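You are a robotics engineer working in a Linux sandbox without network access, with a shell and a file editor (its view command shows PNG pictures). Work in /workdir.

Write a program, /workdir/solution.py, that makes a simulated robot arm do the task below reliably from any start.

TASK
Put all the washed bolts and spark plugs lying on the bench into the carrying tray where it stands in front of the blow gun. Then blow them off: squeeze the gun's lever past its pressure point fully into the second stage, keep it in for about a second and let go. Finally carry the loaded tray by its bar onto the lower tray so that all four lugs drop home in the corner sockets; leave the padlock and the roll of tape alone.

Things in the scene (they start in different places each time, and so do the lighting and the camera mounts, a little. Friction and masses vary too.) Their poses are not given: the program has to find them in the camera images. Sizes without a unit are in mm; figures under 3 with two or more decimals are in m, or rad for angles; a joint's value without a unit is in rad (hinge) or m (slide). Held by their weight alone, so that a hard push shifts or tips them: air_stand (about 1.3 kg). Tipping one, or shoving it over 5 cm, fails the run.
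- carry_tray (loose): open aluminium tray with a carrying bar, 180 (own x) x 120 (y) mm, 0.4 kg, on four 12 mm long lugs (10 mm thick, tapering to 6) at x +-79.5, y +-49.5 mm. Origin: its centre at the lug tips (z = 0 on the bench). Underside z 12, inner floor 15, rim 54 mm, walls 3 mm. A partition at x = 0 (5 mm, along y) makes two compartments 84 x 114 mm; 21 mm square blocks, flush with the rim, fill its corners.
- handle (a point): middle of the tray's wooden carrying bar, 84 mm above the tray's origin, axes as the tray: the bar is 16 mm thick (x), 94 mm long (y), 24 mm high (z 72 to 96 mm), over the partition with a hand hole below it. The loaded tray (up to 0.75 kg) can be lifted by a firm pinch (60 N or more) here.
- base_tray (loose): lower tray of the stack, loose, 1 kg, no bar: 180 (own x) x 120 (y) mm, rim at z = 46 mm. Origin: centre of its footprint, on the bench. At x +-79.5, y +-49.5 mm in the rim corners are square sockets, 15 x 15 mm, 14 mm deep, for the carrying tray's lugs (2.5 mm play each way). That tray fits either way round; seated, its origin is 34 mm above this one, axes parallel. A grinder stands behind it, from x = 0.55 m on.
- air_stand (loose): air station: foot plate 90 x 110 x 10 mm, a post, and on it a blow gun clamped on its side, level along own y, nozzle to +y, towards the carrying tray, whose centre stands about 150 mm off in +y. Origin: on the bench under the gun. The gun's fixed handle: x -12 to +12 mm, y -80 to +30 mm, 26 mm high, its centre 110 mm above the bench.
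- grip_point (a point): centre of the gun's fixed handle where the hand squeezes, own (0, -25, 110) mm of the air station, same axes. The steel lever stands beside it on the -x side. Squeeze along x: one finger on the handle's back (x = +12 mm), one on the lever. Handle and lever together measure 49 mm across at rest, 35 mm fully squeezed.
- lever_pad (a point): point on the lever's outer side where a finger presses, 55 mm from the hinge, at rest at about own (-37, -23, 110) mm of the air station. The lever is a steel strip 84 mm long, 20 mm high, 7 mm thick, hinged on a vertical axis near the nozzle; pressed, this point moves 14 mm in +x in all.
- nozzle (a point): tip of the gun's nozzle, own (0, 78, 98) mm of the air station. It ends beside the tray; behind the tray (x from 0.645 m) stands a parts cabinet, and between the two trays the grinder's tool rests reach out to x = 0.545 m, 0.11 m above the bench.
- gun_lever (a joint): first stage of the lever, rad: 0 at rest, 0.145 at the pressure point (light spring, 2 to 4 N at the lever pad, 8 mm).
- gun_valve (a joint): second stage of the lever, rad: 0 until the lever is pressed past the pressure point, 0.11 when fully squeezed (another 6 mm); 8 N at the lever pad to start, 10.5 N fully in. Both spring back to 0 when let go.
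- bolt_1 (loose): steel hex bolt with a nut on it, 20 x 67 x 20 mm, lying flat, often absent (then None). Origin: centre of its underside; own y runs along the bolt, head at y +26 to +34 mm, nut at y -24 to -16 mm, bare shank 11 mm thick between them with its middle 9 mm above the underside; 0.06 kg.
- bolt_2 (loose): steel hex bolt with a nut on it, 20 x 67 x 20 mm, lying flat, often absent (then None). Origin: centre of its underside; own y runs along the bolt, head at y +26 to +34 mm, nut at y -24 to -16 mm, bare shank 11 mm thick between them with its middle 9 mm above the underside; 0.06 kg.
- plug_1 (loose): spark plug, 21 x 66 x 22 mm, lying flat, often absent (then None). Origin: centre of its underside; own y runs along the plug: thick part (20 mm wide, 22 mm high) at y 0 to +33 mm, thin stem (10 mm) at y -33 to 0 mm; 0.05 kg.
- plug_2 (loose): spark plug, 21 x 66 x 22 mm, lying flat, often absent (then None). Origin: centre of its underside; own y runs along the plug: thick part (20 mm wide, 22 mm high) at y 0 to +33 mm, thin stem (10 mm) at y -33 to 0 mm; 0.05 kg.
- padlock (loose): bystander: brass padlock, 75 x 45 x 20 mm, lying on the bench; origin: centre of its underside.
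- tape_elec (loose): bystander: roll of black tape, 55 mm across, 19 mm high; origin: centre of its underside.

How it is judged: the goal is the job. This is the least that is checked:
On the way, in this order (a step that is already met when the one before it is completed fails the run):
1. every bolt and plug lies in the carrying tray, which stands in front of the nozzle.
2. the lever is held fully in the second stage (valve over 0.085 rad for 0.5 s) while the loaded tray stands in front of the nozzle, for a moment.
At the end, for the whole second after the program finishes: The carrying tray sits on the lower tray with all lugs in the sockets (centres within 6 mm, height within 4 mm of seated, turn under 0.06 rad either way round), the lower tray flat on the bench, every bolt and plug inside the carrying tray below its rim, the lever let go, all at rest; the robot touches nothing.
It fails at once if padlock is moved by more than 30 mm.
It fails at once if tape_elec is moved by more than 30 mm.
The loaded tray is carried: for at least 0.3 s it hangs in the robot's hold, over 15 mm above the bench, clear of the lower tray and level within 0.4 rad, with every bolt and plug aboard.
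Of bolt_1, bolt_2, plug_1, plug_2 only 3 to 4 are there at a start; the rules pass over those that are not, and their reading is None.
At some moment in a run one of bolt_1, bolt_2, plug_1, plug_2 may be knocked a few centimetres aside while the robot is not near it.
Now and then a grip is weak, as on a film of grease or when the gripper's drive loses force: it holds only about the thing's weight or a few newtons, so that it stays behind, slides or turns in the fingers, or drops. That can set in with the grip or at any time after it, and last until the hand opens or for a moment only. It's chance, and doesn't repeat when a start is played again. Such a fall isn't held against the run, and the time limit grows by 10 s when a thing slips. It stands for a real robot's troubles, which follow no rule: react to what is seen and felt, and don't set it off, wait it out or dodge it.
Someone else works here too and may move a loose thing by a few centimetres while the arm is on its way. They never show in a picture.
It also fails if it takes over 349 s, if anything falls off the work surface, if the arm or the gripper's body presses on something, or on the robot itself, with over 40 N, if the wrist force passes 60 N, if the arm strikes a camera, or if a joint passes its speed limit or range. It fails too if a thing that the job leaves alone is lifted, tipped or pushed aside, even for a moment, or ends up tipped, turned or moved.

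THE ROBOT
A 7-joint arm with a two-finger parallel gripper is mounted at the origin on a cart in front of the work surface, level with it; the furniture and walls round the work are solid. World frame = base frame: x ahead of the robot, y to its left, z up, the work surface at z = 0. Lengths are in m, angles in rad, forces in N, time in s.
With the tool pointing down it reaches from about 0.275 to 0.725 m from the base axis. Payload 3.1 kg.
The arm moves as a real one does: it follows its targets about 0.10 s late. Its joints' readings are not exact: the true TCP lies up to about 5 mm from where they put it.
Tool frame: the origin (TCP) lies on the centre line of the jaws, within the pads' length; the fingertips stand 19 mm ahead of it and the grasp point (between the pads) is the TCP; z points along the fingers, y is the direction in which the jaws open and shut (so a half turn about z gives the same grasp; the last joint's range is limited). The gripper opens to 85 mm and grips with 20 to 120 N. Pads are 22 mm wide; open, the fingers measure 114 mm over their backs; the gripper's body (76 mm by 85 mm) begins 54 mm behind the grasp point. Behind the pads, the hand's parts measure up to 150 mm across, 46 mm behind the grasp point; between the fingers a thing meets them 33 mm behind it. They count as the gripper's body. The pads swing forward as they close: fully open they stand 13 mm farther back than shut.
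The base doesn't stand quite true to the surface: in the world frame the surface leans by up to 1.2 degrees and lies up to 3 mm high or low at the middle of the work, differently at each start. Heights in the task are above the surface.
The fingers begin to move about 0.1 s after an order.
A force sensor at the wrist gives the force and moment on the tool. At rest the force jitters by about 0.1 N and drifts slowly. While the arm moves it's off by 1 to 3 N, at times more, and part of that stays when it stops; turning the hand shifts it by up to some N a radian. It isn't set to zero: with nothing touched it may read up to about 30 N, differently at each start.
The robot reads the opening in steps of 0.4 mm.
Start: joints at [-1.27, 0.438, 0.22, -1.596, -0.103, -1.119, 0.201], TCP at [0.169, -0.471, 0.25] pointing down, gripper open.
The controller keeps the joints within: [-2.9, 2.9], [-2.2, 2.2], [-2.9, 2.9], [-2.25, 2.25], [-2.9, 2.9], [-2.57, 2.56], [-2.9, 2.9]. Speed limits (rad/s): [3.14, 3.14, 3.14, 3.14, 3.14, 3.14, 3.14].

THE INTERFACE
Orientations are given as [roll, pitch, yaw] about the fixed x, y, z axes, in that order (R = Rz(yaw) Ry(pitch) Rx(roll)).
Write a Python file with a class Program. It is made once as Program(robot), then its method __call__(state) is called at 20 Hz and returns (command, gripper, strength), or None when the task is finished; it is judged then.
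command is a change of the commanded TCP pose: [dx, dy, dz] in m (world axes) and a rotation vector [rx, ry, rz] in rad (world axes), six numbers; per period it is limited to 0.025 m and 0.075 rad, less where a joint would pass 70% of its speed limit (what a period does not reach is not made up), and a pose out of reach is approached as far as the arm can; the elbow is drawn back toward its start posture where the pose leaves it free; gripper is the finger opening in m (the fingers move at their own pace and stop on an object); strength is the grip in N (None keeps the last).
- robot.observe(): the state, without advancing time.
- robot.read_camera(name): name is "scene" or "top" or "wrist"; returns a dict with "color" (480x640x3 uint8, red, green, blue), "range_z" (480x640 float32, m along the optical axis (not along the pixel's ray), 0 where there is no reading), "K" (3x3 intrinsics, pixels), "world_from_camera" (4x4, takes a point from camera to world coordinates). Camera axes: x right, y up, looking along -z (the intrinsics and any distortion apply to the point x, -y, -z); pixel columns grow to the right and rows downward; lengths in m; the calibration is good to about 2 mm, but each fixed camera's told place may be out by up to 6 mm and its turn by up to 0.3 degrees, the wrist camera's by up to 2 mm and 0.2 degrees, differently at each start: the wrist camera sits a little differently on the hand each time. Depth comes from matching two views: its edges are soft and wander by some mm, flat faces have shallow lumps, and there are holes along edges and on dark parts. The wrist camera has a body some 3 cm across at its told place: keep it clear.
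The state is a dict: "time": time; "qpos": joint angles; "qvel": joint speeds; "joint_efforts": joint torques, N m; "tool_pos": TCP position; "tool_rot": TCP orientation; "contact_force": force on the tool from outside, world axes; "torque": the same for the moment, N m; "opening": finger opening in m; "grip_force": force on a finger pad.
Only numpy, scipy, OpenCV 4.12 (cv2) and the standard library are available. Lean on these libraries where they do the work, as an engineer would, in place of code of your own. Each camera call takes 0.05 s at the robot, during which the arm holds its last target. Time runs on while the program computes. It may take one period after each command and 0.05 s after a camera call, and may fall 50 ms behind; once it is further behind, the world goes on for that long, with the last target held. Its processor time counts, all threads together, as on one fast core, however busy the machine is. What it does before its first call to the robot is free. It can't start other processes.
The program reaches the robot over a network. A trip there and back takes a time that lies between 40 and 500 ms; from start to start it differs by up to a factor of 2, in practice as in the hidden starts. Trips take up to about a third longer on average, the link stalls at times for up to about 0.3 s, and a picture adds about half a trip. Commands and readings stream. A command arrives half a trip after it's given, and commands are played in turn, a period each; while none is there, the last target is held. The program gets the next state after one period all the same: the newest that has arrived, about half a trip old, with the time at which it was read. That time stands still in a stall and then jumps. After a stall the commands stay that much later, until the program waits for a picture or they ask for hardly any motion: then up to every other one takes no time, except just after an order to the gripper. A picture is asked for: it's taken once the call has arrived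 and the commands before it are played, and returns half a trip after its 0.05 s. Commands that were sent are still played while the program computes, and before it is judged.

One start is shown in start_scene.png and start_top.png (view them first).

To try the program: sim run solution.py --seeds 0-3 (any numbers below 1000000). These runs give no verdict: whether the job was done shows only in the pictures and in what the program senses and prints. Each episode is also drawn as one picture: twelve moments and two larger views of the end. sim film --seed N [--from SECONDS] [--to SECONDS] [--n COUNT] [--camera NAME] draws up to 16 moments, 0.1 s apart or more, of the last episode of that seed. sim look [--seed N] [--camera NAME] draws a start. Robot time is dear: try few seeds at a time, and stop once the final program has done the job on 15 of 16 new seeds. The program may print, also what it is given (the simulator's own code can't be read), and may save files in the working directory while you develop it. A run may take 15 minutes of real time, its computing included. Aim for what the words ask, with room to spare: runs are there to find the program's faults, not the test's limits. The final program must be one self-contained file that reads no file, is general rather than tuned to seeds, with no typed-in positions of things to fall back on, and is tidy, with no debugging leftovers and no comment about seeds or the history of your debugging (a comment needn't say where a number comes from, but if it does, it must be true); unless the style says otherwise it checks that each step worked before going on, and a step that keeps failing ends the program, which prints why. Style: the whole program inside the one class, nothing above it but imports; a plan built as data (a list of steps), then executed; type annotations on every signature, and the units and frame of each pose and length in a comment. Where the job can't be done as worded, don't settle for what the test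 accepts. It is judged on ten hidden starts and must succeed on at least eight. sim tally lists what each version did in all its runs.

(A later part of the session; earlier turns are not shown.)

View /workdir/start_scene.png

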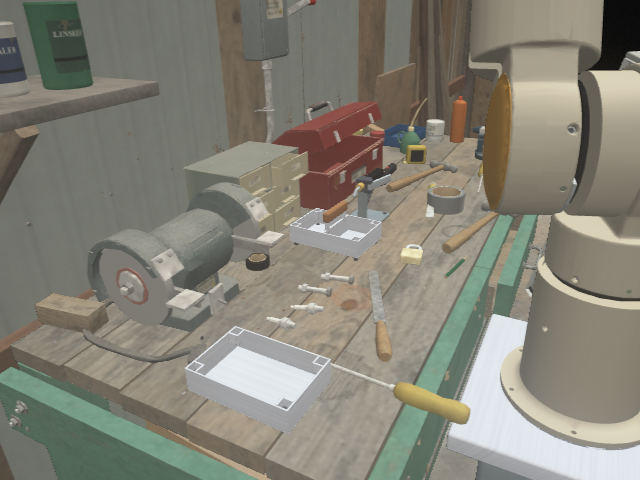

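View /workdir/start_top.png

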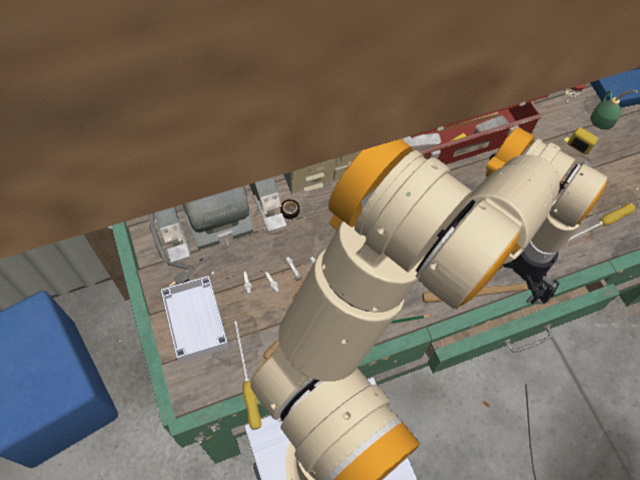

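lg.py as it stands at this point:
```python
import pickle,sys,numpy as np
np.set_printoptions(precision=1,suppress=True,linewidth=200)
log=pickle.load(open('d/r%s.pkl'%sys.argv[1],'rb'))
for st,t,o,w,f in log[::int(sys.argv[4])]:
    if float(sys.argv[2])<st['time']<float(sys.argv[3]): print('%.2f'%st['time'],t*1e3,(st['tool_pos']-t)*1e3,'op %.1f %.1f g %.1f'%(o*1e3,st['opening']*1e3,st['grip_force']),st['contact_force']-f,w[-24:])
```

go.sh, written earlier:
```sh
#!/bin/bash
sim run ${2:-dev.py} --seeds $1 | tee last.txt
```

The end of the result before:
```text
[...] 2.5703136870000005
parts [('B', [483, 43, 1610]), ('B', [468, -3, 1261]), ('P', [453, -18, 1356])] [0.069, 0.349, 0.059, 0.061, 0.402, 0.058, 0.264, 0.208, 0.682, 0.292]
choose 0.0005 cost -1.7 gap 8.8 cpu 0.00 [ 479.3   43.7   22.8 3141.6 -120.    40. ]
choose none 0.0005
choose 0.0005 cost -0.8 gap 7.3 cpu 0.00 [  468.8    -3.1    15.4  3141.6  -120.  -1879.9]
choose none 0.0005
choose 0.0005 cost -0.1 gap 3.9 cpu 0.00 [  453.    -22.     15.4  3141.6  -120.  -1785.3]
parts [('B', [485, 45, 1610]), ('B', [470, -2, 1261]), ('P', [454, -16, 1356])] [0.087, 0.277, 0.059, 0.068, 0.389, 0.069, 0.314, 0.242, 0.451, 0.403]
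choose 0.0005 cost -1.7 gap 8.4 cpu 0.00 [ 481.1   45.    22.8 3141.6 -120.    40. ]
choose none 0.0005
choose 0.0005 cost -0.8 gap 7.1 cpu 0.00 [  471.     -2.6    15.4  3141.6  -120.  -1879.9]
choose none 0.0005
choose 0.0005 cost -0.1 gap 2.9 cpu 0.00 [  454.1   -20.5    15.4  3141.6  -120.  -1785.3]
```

```bash
cd /workdir; rm d/*.pic; time ./go.sh 2,4,5,6
```

```text
seed 2: stopped at 183.09 s: the force at the wrist passed 60 N (183.09 s, 11.27 s of it while the program computed)
  peaks (forces smoothed over 0.04 s; joint_speed as a share of its limit): {'wrist_N': 61.63, 'joint_speed': 0.39}; upsets: ['bolt_1 was moved 19 mm at 13.5 s', 'plug_2 knocked at 51.6 s']
  printed:
    tag 86614
      0.6 s  find the bench: done
     12.1 s  survey the bench: done
    103.7 s  load the tray: the hand bumped into something
    128.0 s  load the tray: the fingers landed on something beside the part
    153.2 s  load the tray: the hand bumped into something
    183.0 s  load the tray: the hand bumped into something
seed 4: ran (259.23 s, 15.51 s of it while the program computed)
  peaks (forces smoothed over 0.04 s; joint_speed as a share of its limit): {'wrist_N': 29.59, 'joint_speed': 0.52}
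  printed:
    tag 26400
      0.7 s  find the bench: done
     15.7 s  survey the bench: done
     28.6 s  load the tray: the hand bumped into something
     46.1 s  load the tray: the hand bumped into something
    149.5 s  load the tray: the hand bumped into something
    175.2 s  load the tray: the hand bumped into something
    201.0 s  load the tray: the hand bumped into something
    227.0 s  load the tray: the hand bumped into something
    253.2 s  load the tray: the hand bumped into something
    Stopped: could not load the tray in 7 attempts.
seed 5: ran (173.07 s, 6.86 s of it while the program computed)
  peaks (forces smoothed over 0.04 s; joint_speed as a share of its limit): {'wrist_N': 12.5, 'joint_speed': 0.38}; upsets: ['plug_2 knocked at 64.7 s']
  printed:
    tag 7500
      0.7 s  find the bench: done
     13.0 s  survey the bench: done
    115.5 s  load the tray: done
    134.0 s  blow off the parts: done
    seated True [-3.6 -1.9 33.4  0.5 -0.4 -0.8] load 3.86/4 top 38
    171.5 s  stack the tray: done
    171.5 s  check the load: done
seed 6: ran (176.37 s, 9.32 s of it while the program computed)
  peaks (forces smoothed over 0.04 s; joint_speed as a share of its limit): {'wrist_N': 14.18, 'joint_speed': 0.54}; upsets: ['bolt_1 knocked at 19.1 s']
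  printed:
    tag 66059
      0.6 s  find the bench: done
     14.8 s  survey the bench: done
    122.0 s  load the tray: done
    141.6 s  blow off the parts: done
    seated True [-4.   1.2 35.6  1.2 -2.5 -0.6] load 2.98/3 top 37
    174.8 s  stack the tray: done
    174.8 s  check the load: done
seed 2 drawn, picture: /workdir/pics/film_11_2.png
seed 4 drawn, picture: /workdir/pics/film_11_4.png
seed 5 drawn, picture: /workdir/pics/film_11_5.png
seed 6 drawn, picture: /workdir/pics/film_11_6.png
4 run

real	5m49.504s
user	0m0.028s
sys	0m0.008s
```

```bash
cd /workdir; awk '$1>92' d/r86614.txt | cut -c1-150|head -40; python3 lg.py 86614 100.5 104.5 3; cut -c1-150 d/r26400.txt | head -60; python3 lg.py 26400 27 29.5 2
```

```bash
cd /workdir; for t in 7500 66059; do grep -E 'grip|lower [TF]' d/r$t.txt; grep -A40 'blow gun' d/r$t.txt | grep fit; done; sim film --seed 2 --from 100 --to 104 --n 4 --camera wrist
```

```text
94.2 p19 lower False [-0.9 -0.4  0.5] [-0.2  0.   0.1]
94.9 p19 grip 8.8 49 [-1.7  0.4  6.4]
95.5 p19 choose -0.001 cost 3.5 gap 4.8 cpu 0.16 [  574.3  -329.7    44.   3141.6  -120.  -3004. ]
102.0 p20 match 6 [ 534.9 -303.     0.     0.     0.  -162.4] 0.059
102.0 p20 fit the carrying tray [ 536.3 -301.9    0.5   -3.     1.4 -163.2] d [ 1.5  1.2 -0.1 -3.   1.4 -0.8] share 0.67
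102.0 p20 choose -0.001 cost 3.5 gap 4.8 cpu 0.16 [  578.2  -329.8    44.   3141.6  -120.  -3004.8]
109.1 p20 lower False [-0.9 -0.4  0.5] [ 0.3 -0.2 -0.1]
113.6 p21 fit the carrying tray [ 531.7 -301.8    0.6   -3.6    1.5 -165.6] d [ 0.2  0.4  0.3 -2.9  1.5  2.6] share 0.86
113.6 p21 load 2.96 top 37.3 tray in gun [  15.5  149.2    0.6   -3.6    1.5 -104. ]
120.5 p25 parts [] [0.255, 0.262, 0.22, 0.258, 0.365, 0.265, 0.27, 0.265, 0.326, 0.415]
126.2 p26 fit the carrying tray [ 531.7 -301.7    0.5   -4.3    2.7 -162.6] d [-0.2  0.1  0.3 -1.7  2.7 -7. ] share 0.86
126.2 p26 load 2.99 top 37.3 tray in gun [  15.5  149.2    0.5   -4.3    2.7 -101. ]
133.4 p30 parts [] [0.258, 0.291, 0.224, 0.249, 0.365, 0.258, 0.272, 0.256, 0.342, 0.393]
139.2 p31 fit the carrying tray [ 531.8 -301.8    0.5   -4.5    2.5 -164.5] d [-0.2  0.4  0.3  0.3  2.5 -7.9] share 0.86
139.2 p31 load 3.04 top 38.0 tray in gun [  15.5  149.1    0.5   -4.5    2.5 -103. ]
146.2 p35 parts [] [0.258, 0.328, 0.21, 0.256, 0.352, 0.263, 0.28, 0.25, 0.348, 0.416]
152.0 p36 fit the carrying tray [ 531.8 -301.8    0.5   -3.2    3.3 -165.1] d [-0.   0.3  0.3  0.6  3.3 -0.5] share 0.86
152.0 p36 load 3.04 top 37.6 tray in gun [  15.5  149.1    0.5   -3.2    3.3 -103.5]
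159.0 p40 parts [] [0.254, 0.281, 0.219, 0.259, 0.268, 0.259, 0.351, 0.385]
164.9 p41 fit the carrying tray [ 531.8 -301.7    0.5   -2.6    3.1 -164.1] d [0.4 0.9 0.3 2.4 3.1 3.3] share 0.87
164.9 p41 load 3.01 top 37.6 tray in gun [  15.5  149.2    0.5   -2.6    3.1 -102.6]
172.0 p45 parts [] [0.246, 0.297, 0.267, 0.374, 0.217, 0.258, 0.347, 0.267, 0.276, 0.254, 0.337, 0.404]
178.0 p46 fit the carrying tray [ 531.8 -301.8    0.5   -3.9    2.6 -164.8] d [-0.1 -0.1  0.3 -2.1  2.6 -3.6] share 0.86
178.0 p46 load 3.05 top 37.6 tray in gun [  15.5  149.1    0.5   -3.9    2.6 -103.2]
185.2 p50 parts [] [0.253, 0.307, 0.235, 0.259, 0.375, 0.275, 0.268, 0.261, 0.354, 0.417]
100.63 [ 573.6 -332.3  136. ] [-1.6  0.1 -0.5] op 0.0 8.8 g 48.7 [-0.7 -0.9 -0.6] place/travel/move/settle
100.78 [ 573.6 -332.3  136. ] [-1.7  0.   0.1] op 0.0 8.8 g 48.7 [-0.7 -0.6 -0.5] place/travel/move/settle
100.93 [ 573.6 -332.3  136. ] [-1.3 -0.2  0.1] op 0.0 8.8 g 48.7 [-0.8 -0.7 -0.7] place/travel/move/settle
101.08 [ 573.6 -332.3  136. ] [-1.1 -0.4  0.2] op 0.0 8.8 g 48.7 [-0.8 -0.6 -0.8] place/travel/move/settle
101.23 [ 573.6 -332.3  136. ] [-1.  -0.4  0.2] op 0.0 8.8 g 48.7 [-0.7 -0.8 -0.6] place/travel/move/settle
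101.38 [ 573.6 -332.3  136. ] [-0.9 -0.4  0.2] op 0.0 8.8 g 48.7 [-0.8 -0.8 -0.7] place/travel/move/settle
101.53 [ 573.6 -332.3  136. ] [-0.9 -0.4  0.2] op 0.0 8.8 g 48.7 [-0.8 -0.7 -0.8] place/travel/move/settle
101.68 [ 573.6 -332.3  136. ] [-0.9 -0.4  0.2] op 0.0 8.8 g 48.7 [-0.7 -0.9 -0.6] place/travel/move/settle
102.61 [ 575.  -332.3  136. ] [-2.3 -0.4  0.3] op 0.0 8.8 g 48.7 [ 0. -0. -0.] load_tray/place/glide
102.76 [ 577.6 -332.4  136. ] [-4.8 -0.4  0.2] op 0.0 8.8 g 48.7 [-0.2  0.1  0. ] load_tray/place/glide
102.90 [ 577.6 -332.3  130.6] [-2.4  0.   5.5] op 0.0 8.8 g 48.7 [-0.3 -0.1 -0.9] ad_tray/place/move/glide
103.06 [ 577.6 -332.1  117.6] [ 1.1 -1.4 21.8] op 0.0 8.8 g 48.7 [ 0.2 -0.4  0.4] ad_tray/place/move/glide
103.21 [ 577.7 -331.8  102.2] [ 0.2 -2.3 29.8] op 0.0 8.8 g 48.7 [-0.4 -0.6  1.6] ad_tray/place/move/glide
103.36 [ 577.8 -331.6   89.3] [-1.  -0.9 25.8] op 0.0 8.8 g 48.7 [ 0.2 -0.  -0.6] ad_tray/place/move/glide
103.50 [ 577.8 -331.5   83.8] [-0.9 -0.6 16.1] op 0.0 8.8 g 48.7 [0.2 0.7 0.1] ad_tray/place/move/glide
103.66 [ 577.8 -331.5   83.8] [-1.1 -0.2  3.4] op 0.0 8.8 g 48.8 [ 0.6  0.1 -0.1] d_tray/place/move/settle
103.81 [ 577.8 -331.5   83.8] [-1.2 -0.2 -0.1] op 0.0 8.8 g 48.7 [ 0.5  0.4 -0.1] d_tray/place/move/settle
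103.95 [ 577.8 -331.5   83.8] [-1.3 -0.3 -0.9] op 0.0 8.8 g 48.8 [ 0.9 -0.2  0.1] d_tray/place/move/settle
104.11 [ 577.8 -331.5   83.8] [-1.5 -0.  -1.8] op 0.0 8.8 g 48.8 [ 1.1 -0.3  0.1] d_tray/place/move/settle
104.26 [ 577.8 -331.5   83.8] [-1.7  0.1 -2.4] op 0.0 8.8 g 48.7 [ 1.1 -0.3 -0.1] d_tray/place/move/settle
104.40 [ 577.8 -331.5   83.8] [-1.5 -0.1 -1.2] op 0.0 8.8 g 48.7 [0.4 0.2 0.1] d_tray/place/move/settle
11.9 p5 parts [('P', [490, -73, 1436]), ('B', [480, 41, 1490]), ('B', [470, -13, 1610]), ('P', [460, -135, 1745])] [0.37, 0.35, 0.329, 0.358, 0.243, 0
11.9 p5 match 8 [426.5 189.6   0.    0.    0.  -20.8] 0.091
11.9 p5 fit the lower tray [427.2 188.9   0.3   0.    0.  -14.3] d [ 0.7 -0.7  0.3  0.   0.   6.5] share 1.00
11.9 p5 match 12 [ 524.8 -445.5    0.     0.     0.   -61.6] 0.124
15.3 p6 match 8 [426.3 188.    0.    0.    0.  -20.8] 0.099
15.3 p6 fit the lower tray [427.3 188.8   0.4   0.    0.  -13.1] d [1.1 0.8 0.4 0.  0.  7.7] share 1.00
15.7 p7 match 8 [424.3 191.2   0.    0.    0.   29.2] 0.092
15.7 p7 fit the lower tray [424.5 191.1  -1.7   0.    0.   -4.7] d [  0.1  -0.1  -1.7   0.    0.  -33.9] share 1.00
19.1 p8 fit the carrying tray [ 550.4 -300.6    0.7   -2.7    2.5 -142.9] d [ 0.2  1.6  0.   2.6  2.5 -0.6] share 0.86
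19.1 p8 load 0.00 top 23.6 tray in gun [ 16.7 146.2   0.7  -2.7   2.5 -81.3]
19.1 p8 choose 0.0005 cost -1.5 gap 36.9 cpu 0.00 [ 450.7 -137.    22.5 3141.6 -120.   174.5]
23.4 p9 parts [('P', [491, -74, 1436]), ('B', [470, -15, 1610]), ('P', [463, -136, 1745])] [0.354, 0.078, 0.068, 0.344, 0.381, 0.056, 0.264, 0.235]
23.4 p9 choose 0.0005 cost -1.5 gap 20.3 cpu 0.00 [ 453.6 -137.8   22.5 3141.6 -120.   174.5]
28.1 p9 lower False [-0.1 -0.   0.3] [-0.3  0.1 -0.2]
37.3 p10 fit the carrying tray [ 550.5 -300.7    0.7   -4.6    2.4 -143.7] d [ 0.7  1.6  0.   3.2  2.4 -5.8] share 0.86
37.3 p10 load 0.00 top 24.1 tray in gun [ 16.8 146.1   0.7  -4.6   2.4 -82.1]
37.3 p10 choose 0.0005 cost -1.8 gap 6.5 cpu 0.00 [ 480.9  -72.1   22.5 3141.6 -120.  -134.5]
40.5 p11 parts [('P', [491, -74, 1396]), ('B', [480, 39, 1530]), ('B', [470, -15, 1610]), ('P', [463, -137, 1745])] [0.367, 0.054, 0.085, 0.283, 0.073
40.5 p11 choose 0.0005 cost -1.9 gap 8.0 cpu 0.00 [ 481.4  -73.2   22.5 3141.6 -120.  -174.5]
45.6 p11 lower False [-0.1 -0.   0.4] [0.2 0.2 0.1]
54.2 p12 fit the carrying tray [ 550.5 -300.6    0.6   -4.     2.8 -143.7] d [0.2 0.5 0.  1.7 2.8 6.8] share 0.86
54.2 p12 load 0.00 top 24.3 tray in gun [ 16.7 146.1   0.6  -4.    2.8 -82.1]
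54.2 p12 choose 0.0005 cost -1.7 gap 16.6 cpu 0.00 [ 466.5  -13.9   22.8 3141.6 -120.    40. ]
57.8 p13 parts [('P', [491, -76, 1396]), ('B', [481, 40, 1530]), ('B', [470, -14, 1610]), ('P', [463, -136, 1745])] [0.35, 0.059, 0.053, 0.277, 0.05, 
57.8 p13 choose 0.0005 cost -1.7 gap 12.0 cpu 0.00 [ 466.9  -14.5   22.8 3141.6 -120.    40. ]
63.0 p13 lower False [-0.1 -0.   0.3] [ 0.3 -0.1 -0.2]
63.8 p13 grip 8.8 58 [-2.4 -0.8 19.1]
64.3 p13 choose -0.001 cost 0.3 gap 7.0 cpu 0.00 [ 507.3 -272.1   41.1 3141.6 -120.  -143.7]
67.6 p14 fit the carrying tray [ 550.7 -302.2    0.4   -3.2    1.3 -140.9] d [-0.4 -0.1  0.1 -0.4  1.3  8.2] share 0.63
67.6 p14 choose -0.001 cost 0.3 gap 7.0 cpu 0.00 [ 507.4 -273.7   40.8 3141.6 -120.  -140.9]
74.4 p14 lower False [-0.1 -0.   0.3] [-0.  -0.2  0. ]
79.8 p15 fit the carrying tray [ 550.5 -300.5    0.7   -2.1    3.  -142.7] d [ 0.3  1.8  0.   6.   3.  -3.6] share 0.86
79.8 p15 load 0.96 top 35.1 tray in gun [ 16.7 146.2   0.7  -2.1   3.  -81.2]
79.8 p15 choose 0.0005 cost -1.8 gap 37.5 cpu 0.00 [ 476.3   42.1   22.8 3141.6 -120.   -80. ]
83.2 p16 parts [('P', [492, -75, 1356]), ('B', [480, 40, 1530])] [0.355, 0.058, 0.048, 0.262, 0.536, 0.487]
83.2 p16 choose 0.0005 cost -1.7 gap 22.2 cpu 0.00 [ 476.5   40.8   22.8 3141.6 -120.   -40. ]
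88.1 p16 lower False [-0.1 -0.   0.3] [ 0.2  0.3 -0.2]
88.9 p16 grip 8.8 62 [-3.1 -0.2 19.2]
89.5 p16 choose -0.001 cost 0.3 gap 6.7 cpu 0.00 [ 500.9 -315.6   41.3 3141.6 -120.  -142.7]
93.3 p17 fit the carrying tray [ 550.8 -301.9    0.6   -3.4    0.1 -142.1] d [-0.2  0.3 -0.   0.5  0.1 -3.9] share 0.64
93.3 p17 choose -0.001 cost 0.3 gap 6.7 cpu 0.00 [ 501.1 -317.    41.1 3141.6 -120.  -142.1]
98.7 p17 lower False [-0.1 -0.1  0.3] [-0.5 -0.2  0.1]
104.1 p18 fit the carrying tray [ 550.5 -300.6    0.7   -3.2    2.8 -143. ] d [ 0.3  0.5  0.1  3.5  2.8 10.9] share 0.86
104.1 p18 load 2.03 top 35.6 tray in gun [ 16.8 146.2   0.7  -3.2   2.8 -81.4]
111.7 p22 parts [('P', [489, -74, 1396]), ('P', [463, -135, 1785])] [0.348, 0.265, 0.327, 0.352, 0.242, 0.235, 0.244, 0.245, 0.345, 0.057, 0.344, 0.04
111.7 p22 choose 0.0005 cost -1.5 gap 34.3 cpu 0.00 [ 453.2 -137.7   22.5 3141.6 -120.   214.5]
116.8 p23 parts [('P', [492, -76, 1396]), ('P', [464, -137, 1785])] [0.344, 0.083, 0.372, 0.058, 0.26, 0.247]
116.8 p23 choose 0.0005 cost -1.5 gap 21.1 cpu 0.00 [ 454.7 -139.6   22.5 3141.6 -120.   214.5]
121.7 p23 lower False [-0.  -0.   0.6] [0.3 0.2 0.5]
122.4 p23 grip 18.6 60 [-3.1  0.1 21.1]
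123.0 p23 choose -0.001 cost 3.6 gap 2.2 cpu 0.15 [  594.4  -327.5    45.8  3141.6     0.  -2986.6]
129.7 p24 match 6 [ 550.5 -300.     0.     0.     0.  -145. ] 0.057
129.7 p24 fit the carrying tray [ 552.2 -300.     0.7   -3.3    0.6 -141.9] d [ 1.7 -0.1 -0.  -3.3  0.6  3.2] share 0.64
129.7 p24 choose -0.001 cost 3.6 gap 2.2 cpu 0.16 [  596.3  -326.8    45.8  3141.6     0.  -2983.4]
135.3 p24 lower False [-0.1 -0.   0.3] [ 0.1 -0.2 -0.3]
139.9 p25 fit the carrying tray [ 550.1 -300.6    0.7   -3.1    2.4 -144.5] d [0.3 1.8 0.  3.5 2.4 4.7] share 0.86
139.9 p25 load 3.07 top 37.6 tray in gun [ 16.3 146.1   0.7  -3.1   2.4 -82.9]
139.9 p25 choose 0.0005 cost -1.9 gap 9.1 cpu 0.00 [ 479.8  -73.    22.5 3141.6 -120.  -174.5]
144.2 p26 parts [('P', [492, -76, 1396])] [0.367, 0.06, 0.269, 0.201]
144.2 p26 choose 0.0005 cost -1.9 gap 8.4 cpu 0.00 [ 482.3  -75.    22.5 3141.6 -120.  -174.5]
27.06 [ 453.9 -137.6   32.5] [0.  0.  3.9] op 42.0 42.1 g 0.0 [-0.5  0.4  0.2] ad_tray/pick/lower/lower
27.16 [ 453.9 -137.6   31.3] [0.  0.  3.9] op 42.0 42.1 g 0.0 [-0.5  0.7  0.1] ad_tray/pick/lower/lower
27.25 [ 453.9 -137.6   30.1] [ 0. -0.  4.] op 42.0 42.1 g 0.0 [-0.2  0.2  0.3] ad_tray/pick/lower/lower
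27.36 [ 453.9 -137.6   28.9] [0.  0.  3.9] op 42.0 42.1 g 0.0 [-0.2  0.2  0.2] ad_tray/pick/lower/lower
27.46 [ 453.9 -137.6   27.7] [ 0.  -0.   3.9] op 42.0 42.1 g 0.0 [-0.5  0.1 -0. ] ad_tray/pick/lower/lower
27.56 [ 453.9 -137.6   26.6] [0.  0.  3.9] op 42.0 42.1 g 0.0 [-0.4  0.1  0.2] ad_tray/pick/lower/lower
27.65 [ 453.8 -137.7   25.4] [ 0. -0.  4.] op 42.0 42.1 g 0.0 [-0.8 -0.1 -0.1] ad_tray/pick/lower/lower
27.76 [ 453.8 -137.7   24.2] [ 0.  -0.   3.9] op 42.0 42.1 g 0.0 [-0.6 -0.2  0. ] ad_tray/pick/lower/lower
27.86 [ 453.8 -137.7   23.6] [0.  0.  3.3] op 42.0 42.1 g 0.0 [-0.1 -0.1  0.1] ad_tray/pick/lower/lower
27.96 [ 453.8 -137.7   23.6] [0.  0.  2.1] op 42.0 42.1 g 0.0 [-0.5  0.   0.2] ad_tray/pick/lower/lower
28.06 [ 453.8 -137.7   23.6] [-0.  -0.   0.9] op 42.0 42.1 g 0.0 [-0.6  0.2 -0.2] ad_tray/pick/lower/lower
28.16 [ 453.8 -137.7   23.6] [-0.1  0.  -0.1] op 0.0 42.1 g 0.6 [-0.3 -0.   0.7] load_tray/pick/grip/grip
28.25 [ 453.8 -137.7   23.6] [-0.1  0.  -0. ] op 0.0 42.1 g 0.4 [-0.8  0.1  0.5] load_tray/pick/grip/grip
28.36 [ 453.8 -137.7   23.6] [ 0.2 -0.1  0.1] op 0.0 42.1 g 0.0 [-0.3 -0.2  0. ] load_tray/pick/grip/grip
28.46 [ 453.8 -137.7   23.6] [ 0.7 -0.6  0.6] op 0.0 33.7 g 6.2 [-1.7  1.  12.6] load_tray/pick/grip/grip
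28.56 [ 454.  -137.8   24. ] [ 1.4 -1.3  1. ] op 0.0 19.0 g 53.0 [-2.9  1.4 30.2] back_off/glide
28.66 [ 454.9 -138.6   26.4] [ 0.6 -0.6 -1.3] op 0.0 18.6 g 62.3 [-3.7  0.5 24.6] back_off/glide
28.75 [ 455.5 -139.1   28. ] [-0.  -0.  -2.9] op 0.0 18.3 g 61.2 [-3.6 -0.1 22.3] back_off/glide
28.85 [ 455.5 -139.1   28. ] [-0.  -0.  -2.8] op 0.0 18.3 g 59.9 [-3.7 -0.3 19.4] back_off/pause
28.96 [ 455.5 -139.1   28. ] [ 0.  -0.1 -2.8] op 0.0 18.3 g 58.2 [-4.   1.1 16.2] back_off/pause
29.05 [ 455.5 -139.1   28. ] [-0.  -0.1 -2.7] op 0.0 18.3 g 55.5 [-2.2  0.8 10.9] back_off/pause
29.16 [ 455.5 -139.1   28. ] [-0.  -0.1 -2.6] op 0.0 18.3 g 53.8 [-1.6  0.6  7.6] back_off/pause
29.25 [ 455.5 -139.1   28. ] [-0.  -0.  -2.6] op 0.0 18.3 g 52.7 [-1.5  0.2  5.4] back_off/pause
29.36 [ 455.5 -139.1   28. ] [-0.  -0.  -2.5] op 0.0 18.3 g 51.4 [-0.6 -0.2  3. ] back_off/pause
29.46 [ 455.5 -139.1   28. ] [-0.2  0.1 -2.4] op 33.3 18.3 g 49.5 [ 0.8 -0.9  0.5] back_off/let_go
```

```text
25.9 p9 lower False [-0.8 -0.4  0.6] [ 0.2 -0.3  0. ]
26.7 p9 grip 18.3 50 [-2.1  1.8 10.1]
35.3 p10 lower False [-0.5 -0.2  0.5] [-0.  -0.4 -0.5]
50.1 p12 lower False [-0.8 -0.4  0.6] [0.1 0.1 0.4]
50.9 p12 grip 8.8 51 [-2.   1.1  7.7]
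61.1 p13 lower False [-0.9 -0.3  0.2] [0.  0.  0.2]
74.8 p15 lower False [-0.8 -0.4  0.6] [ 0.1 -0.   0.1]
75.6 p15 grip 18.3 50 [-2.9  2.3  9.6]
85.0 p16 lower False [-0.8 -0.4  0.6] [ 0.3 -0.3  0.2]
98.7 p18 lower False [-0.9 -0.4  0.5] [0.2 0.2 0.3]
99.5 p18 grip 8.8 50 [-2.   1.4  7.1]
111.0 p19 lower False [-0.9 -0.4  0.6] [0.1 0.2 0.4]
123.5 p21 lower False [-0.8 -0.4  0.6] [0.5 0.1 0.3]
147.8 p23 lower False [-0.5 -0.6  0.3] [ 0.3 -0.1 -0.1]
148.9 p23 grip 14.7 97 [-0.5  0.2 -3.1]
162.8 p27 lower False [-0.7 -0.4  0.5] [-0.2 -0.   1.9]
117.8 p21 fit the blow gun [ 519.2 -437.7    1.     0.     0.    -9. ] d [-2.4  0.3  1.   0.   0.  22.6] share 1.00
135.9 p22 fit the carrying tray [ 529.2 -291.9    0.6   -4.3    3.5 -125.5] d [ 0.1  0.9  0.2 -0.2  3.5  5.7] share 0.86
142.1 p23 fit the carrying tray [ 532.3 -290.5    0.6   -2.1    3.  -123.9] d [-0.2 -0.4  0.2  1.3  3.  -2.1] share 0.77
151.2 p24 fit the tray in the hand [ 513.5 -260.9   26.6   -1.8   -1.9 -125.5] d [ 1.8  0.2  0.5  0.1 -3.3  0.2] share 0.54
151.7 p25 fit the lower tray [407.9 207.9  -1.5   0.    0.  -76.4] d [-1.1  0.6 -1.5  0.   0.  -5.6] share 1.00
156.3 p26 fit the lower tray [408.2 207.7  -1.5   0.    0.  -77.8] d [ 2.5 -2.6 -1.5  0.   0.  -7. ] share 0.68
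156.8 p27 fit the tray in the hand [402.  162.8  68.3  -1.7  -2.2 -87. ] d [ 1.7 -0.1  0.6 -1.9 -3.8  0.1] share 0.53
156.8 p27 fit the lower tray [409.6 204.5   1.2   0.    0.  -89.1] d [ 3.2  1.3  1.2  0.   0.  -1.1] share 0.47
171.0 p28 fit the carrying tray [405.9 202.9  34.7   0.5  -0.4 -89.9] d [ 0.1  0.3  0.3  2.4 -0.4 10.2] share 0.86
171.5 p29 fit the lower tray [408.1 207.8   3.2   0.    0.  -73.3] d [ 2.6 -3.7  3.2  0.   0.  -2.5] share 0.65
34.5 p10 lower False [-0.   0.   0.6] [ 0.1  0.3 -0.5]
35.2 p10 grip 65.6 55 [-1.1 -1.4 10.7]
38.3 p10 lower False [ 0.1 -0.   0.6] [0.6 0.1 0.4]
47.6 p11 lower False [-0.   0.   0.6] [-0.3 -0.2 -0.3]
48.5 p11 grip 8.8 50 [-0.9  0.4  5.8]
57.0 p12 lower False [-0.  -0.2  0.5] [-0.  -0.1  0.3]
72.5 p15 lower False [-0.1  0.   0.2] [ 0.1 -0.1 -0. ]
73.3 p15 grip 18.3 49 [-0.7  0.1  2.2]
82.6 p16 lower False [0.3 0.3 0.5] [ 0.   0.2 -0.5]
96.4 p18 lower False [-0.   0.   0.4] [ 0.1 -0.3 -0.4]
97.2 p18 grip 18.3 49 [-0.7 -0.4  1.4]
110.2 p19 lower False [-0.  -0.   0.6] [-0.1 -0.1  0. ]
131.1 p25 lower False [0.  0.1 0.6] [ 0.6 -0.3  0.4]
154.2 p27 lower False [ 0.1 -0.   0.1] [0.1 0.5 0.1]
155.1 p27 grip 14.7 98 [ 1.  -0.5 -1.1]
167.8 p31 lower True [ 0.  -0.   0.6] [0.8 0.5 9. ]
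127.0 p25 fit the blow gun [ 521.4 -434.9    1.2    0.     0.   -55. ] d [-2.3  0.4  1.2  0.   0.  46.6] share 1.00
143.4 p26 fit the carrying tray [ 541.3 -286.2    0.7   -4.4    2.3 -177.5] d [ 0.2  1.9  0.   5.   2.3 -3.5] share 0.86
149.4 p27 fit the carrying tray [ 543.8 -288.4    0.7   -3.6    3.7 -177.1] d [-0.5 -1.1  0.2 -1.4  3.7 -4.8] share 0.77
157.2 p28 fit the tray in the hand [ 527.  -257.7   26.4  -10.3    2.6 -176.6] d [ 1.6 -0.1  0.3 -6.4 -0.7  1.2] share 0.53
157.6 p29 fit the lower tray [ 427.   203.4   -1.6    0.     0.  -100.3] d [-0.7 -2.5 -1.6  0.   0.  20.5] share 0.99
162.2 p30 fit the lower tray [ 426.9  203.6   -1.9    0.     0.  -102.3] d [-0.3 -0.2 -1.9  0.   0.  18.5] share 0.68
162.6 p31 fit the tray in the hand [ 417.9  158.1   68.     4.5   -1.2 -114.9] d [ 1.6 -0.1  0.3 -1.6 -1.7  1.4] share 0.55
162.6 p31 fit the lower tray [ 425.4  196.    -1.     0.     0.  -112.3] d [ 3.  -2.3 -1.   0.   0.   5. ] share 0.44
174.4 p32 fit the carrying tray [ 421.6  197.6   34.6    1.2   -2.5 -112.9] d [-0.3 -0.3  0.   0.3 -2.5  9.3] share 0.86
174.8 p33 fit the lower tray [ 426.4  203.4    3.3    0.     0.  -102. ] d [  3.7  -4.9   3.3   0.    0.  -31.2] share 0.67
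picture: /workdir/pics/part_2_2.png
```

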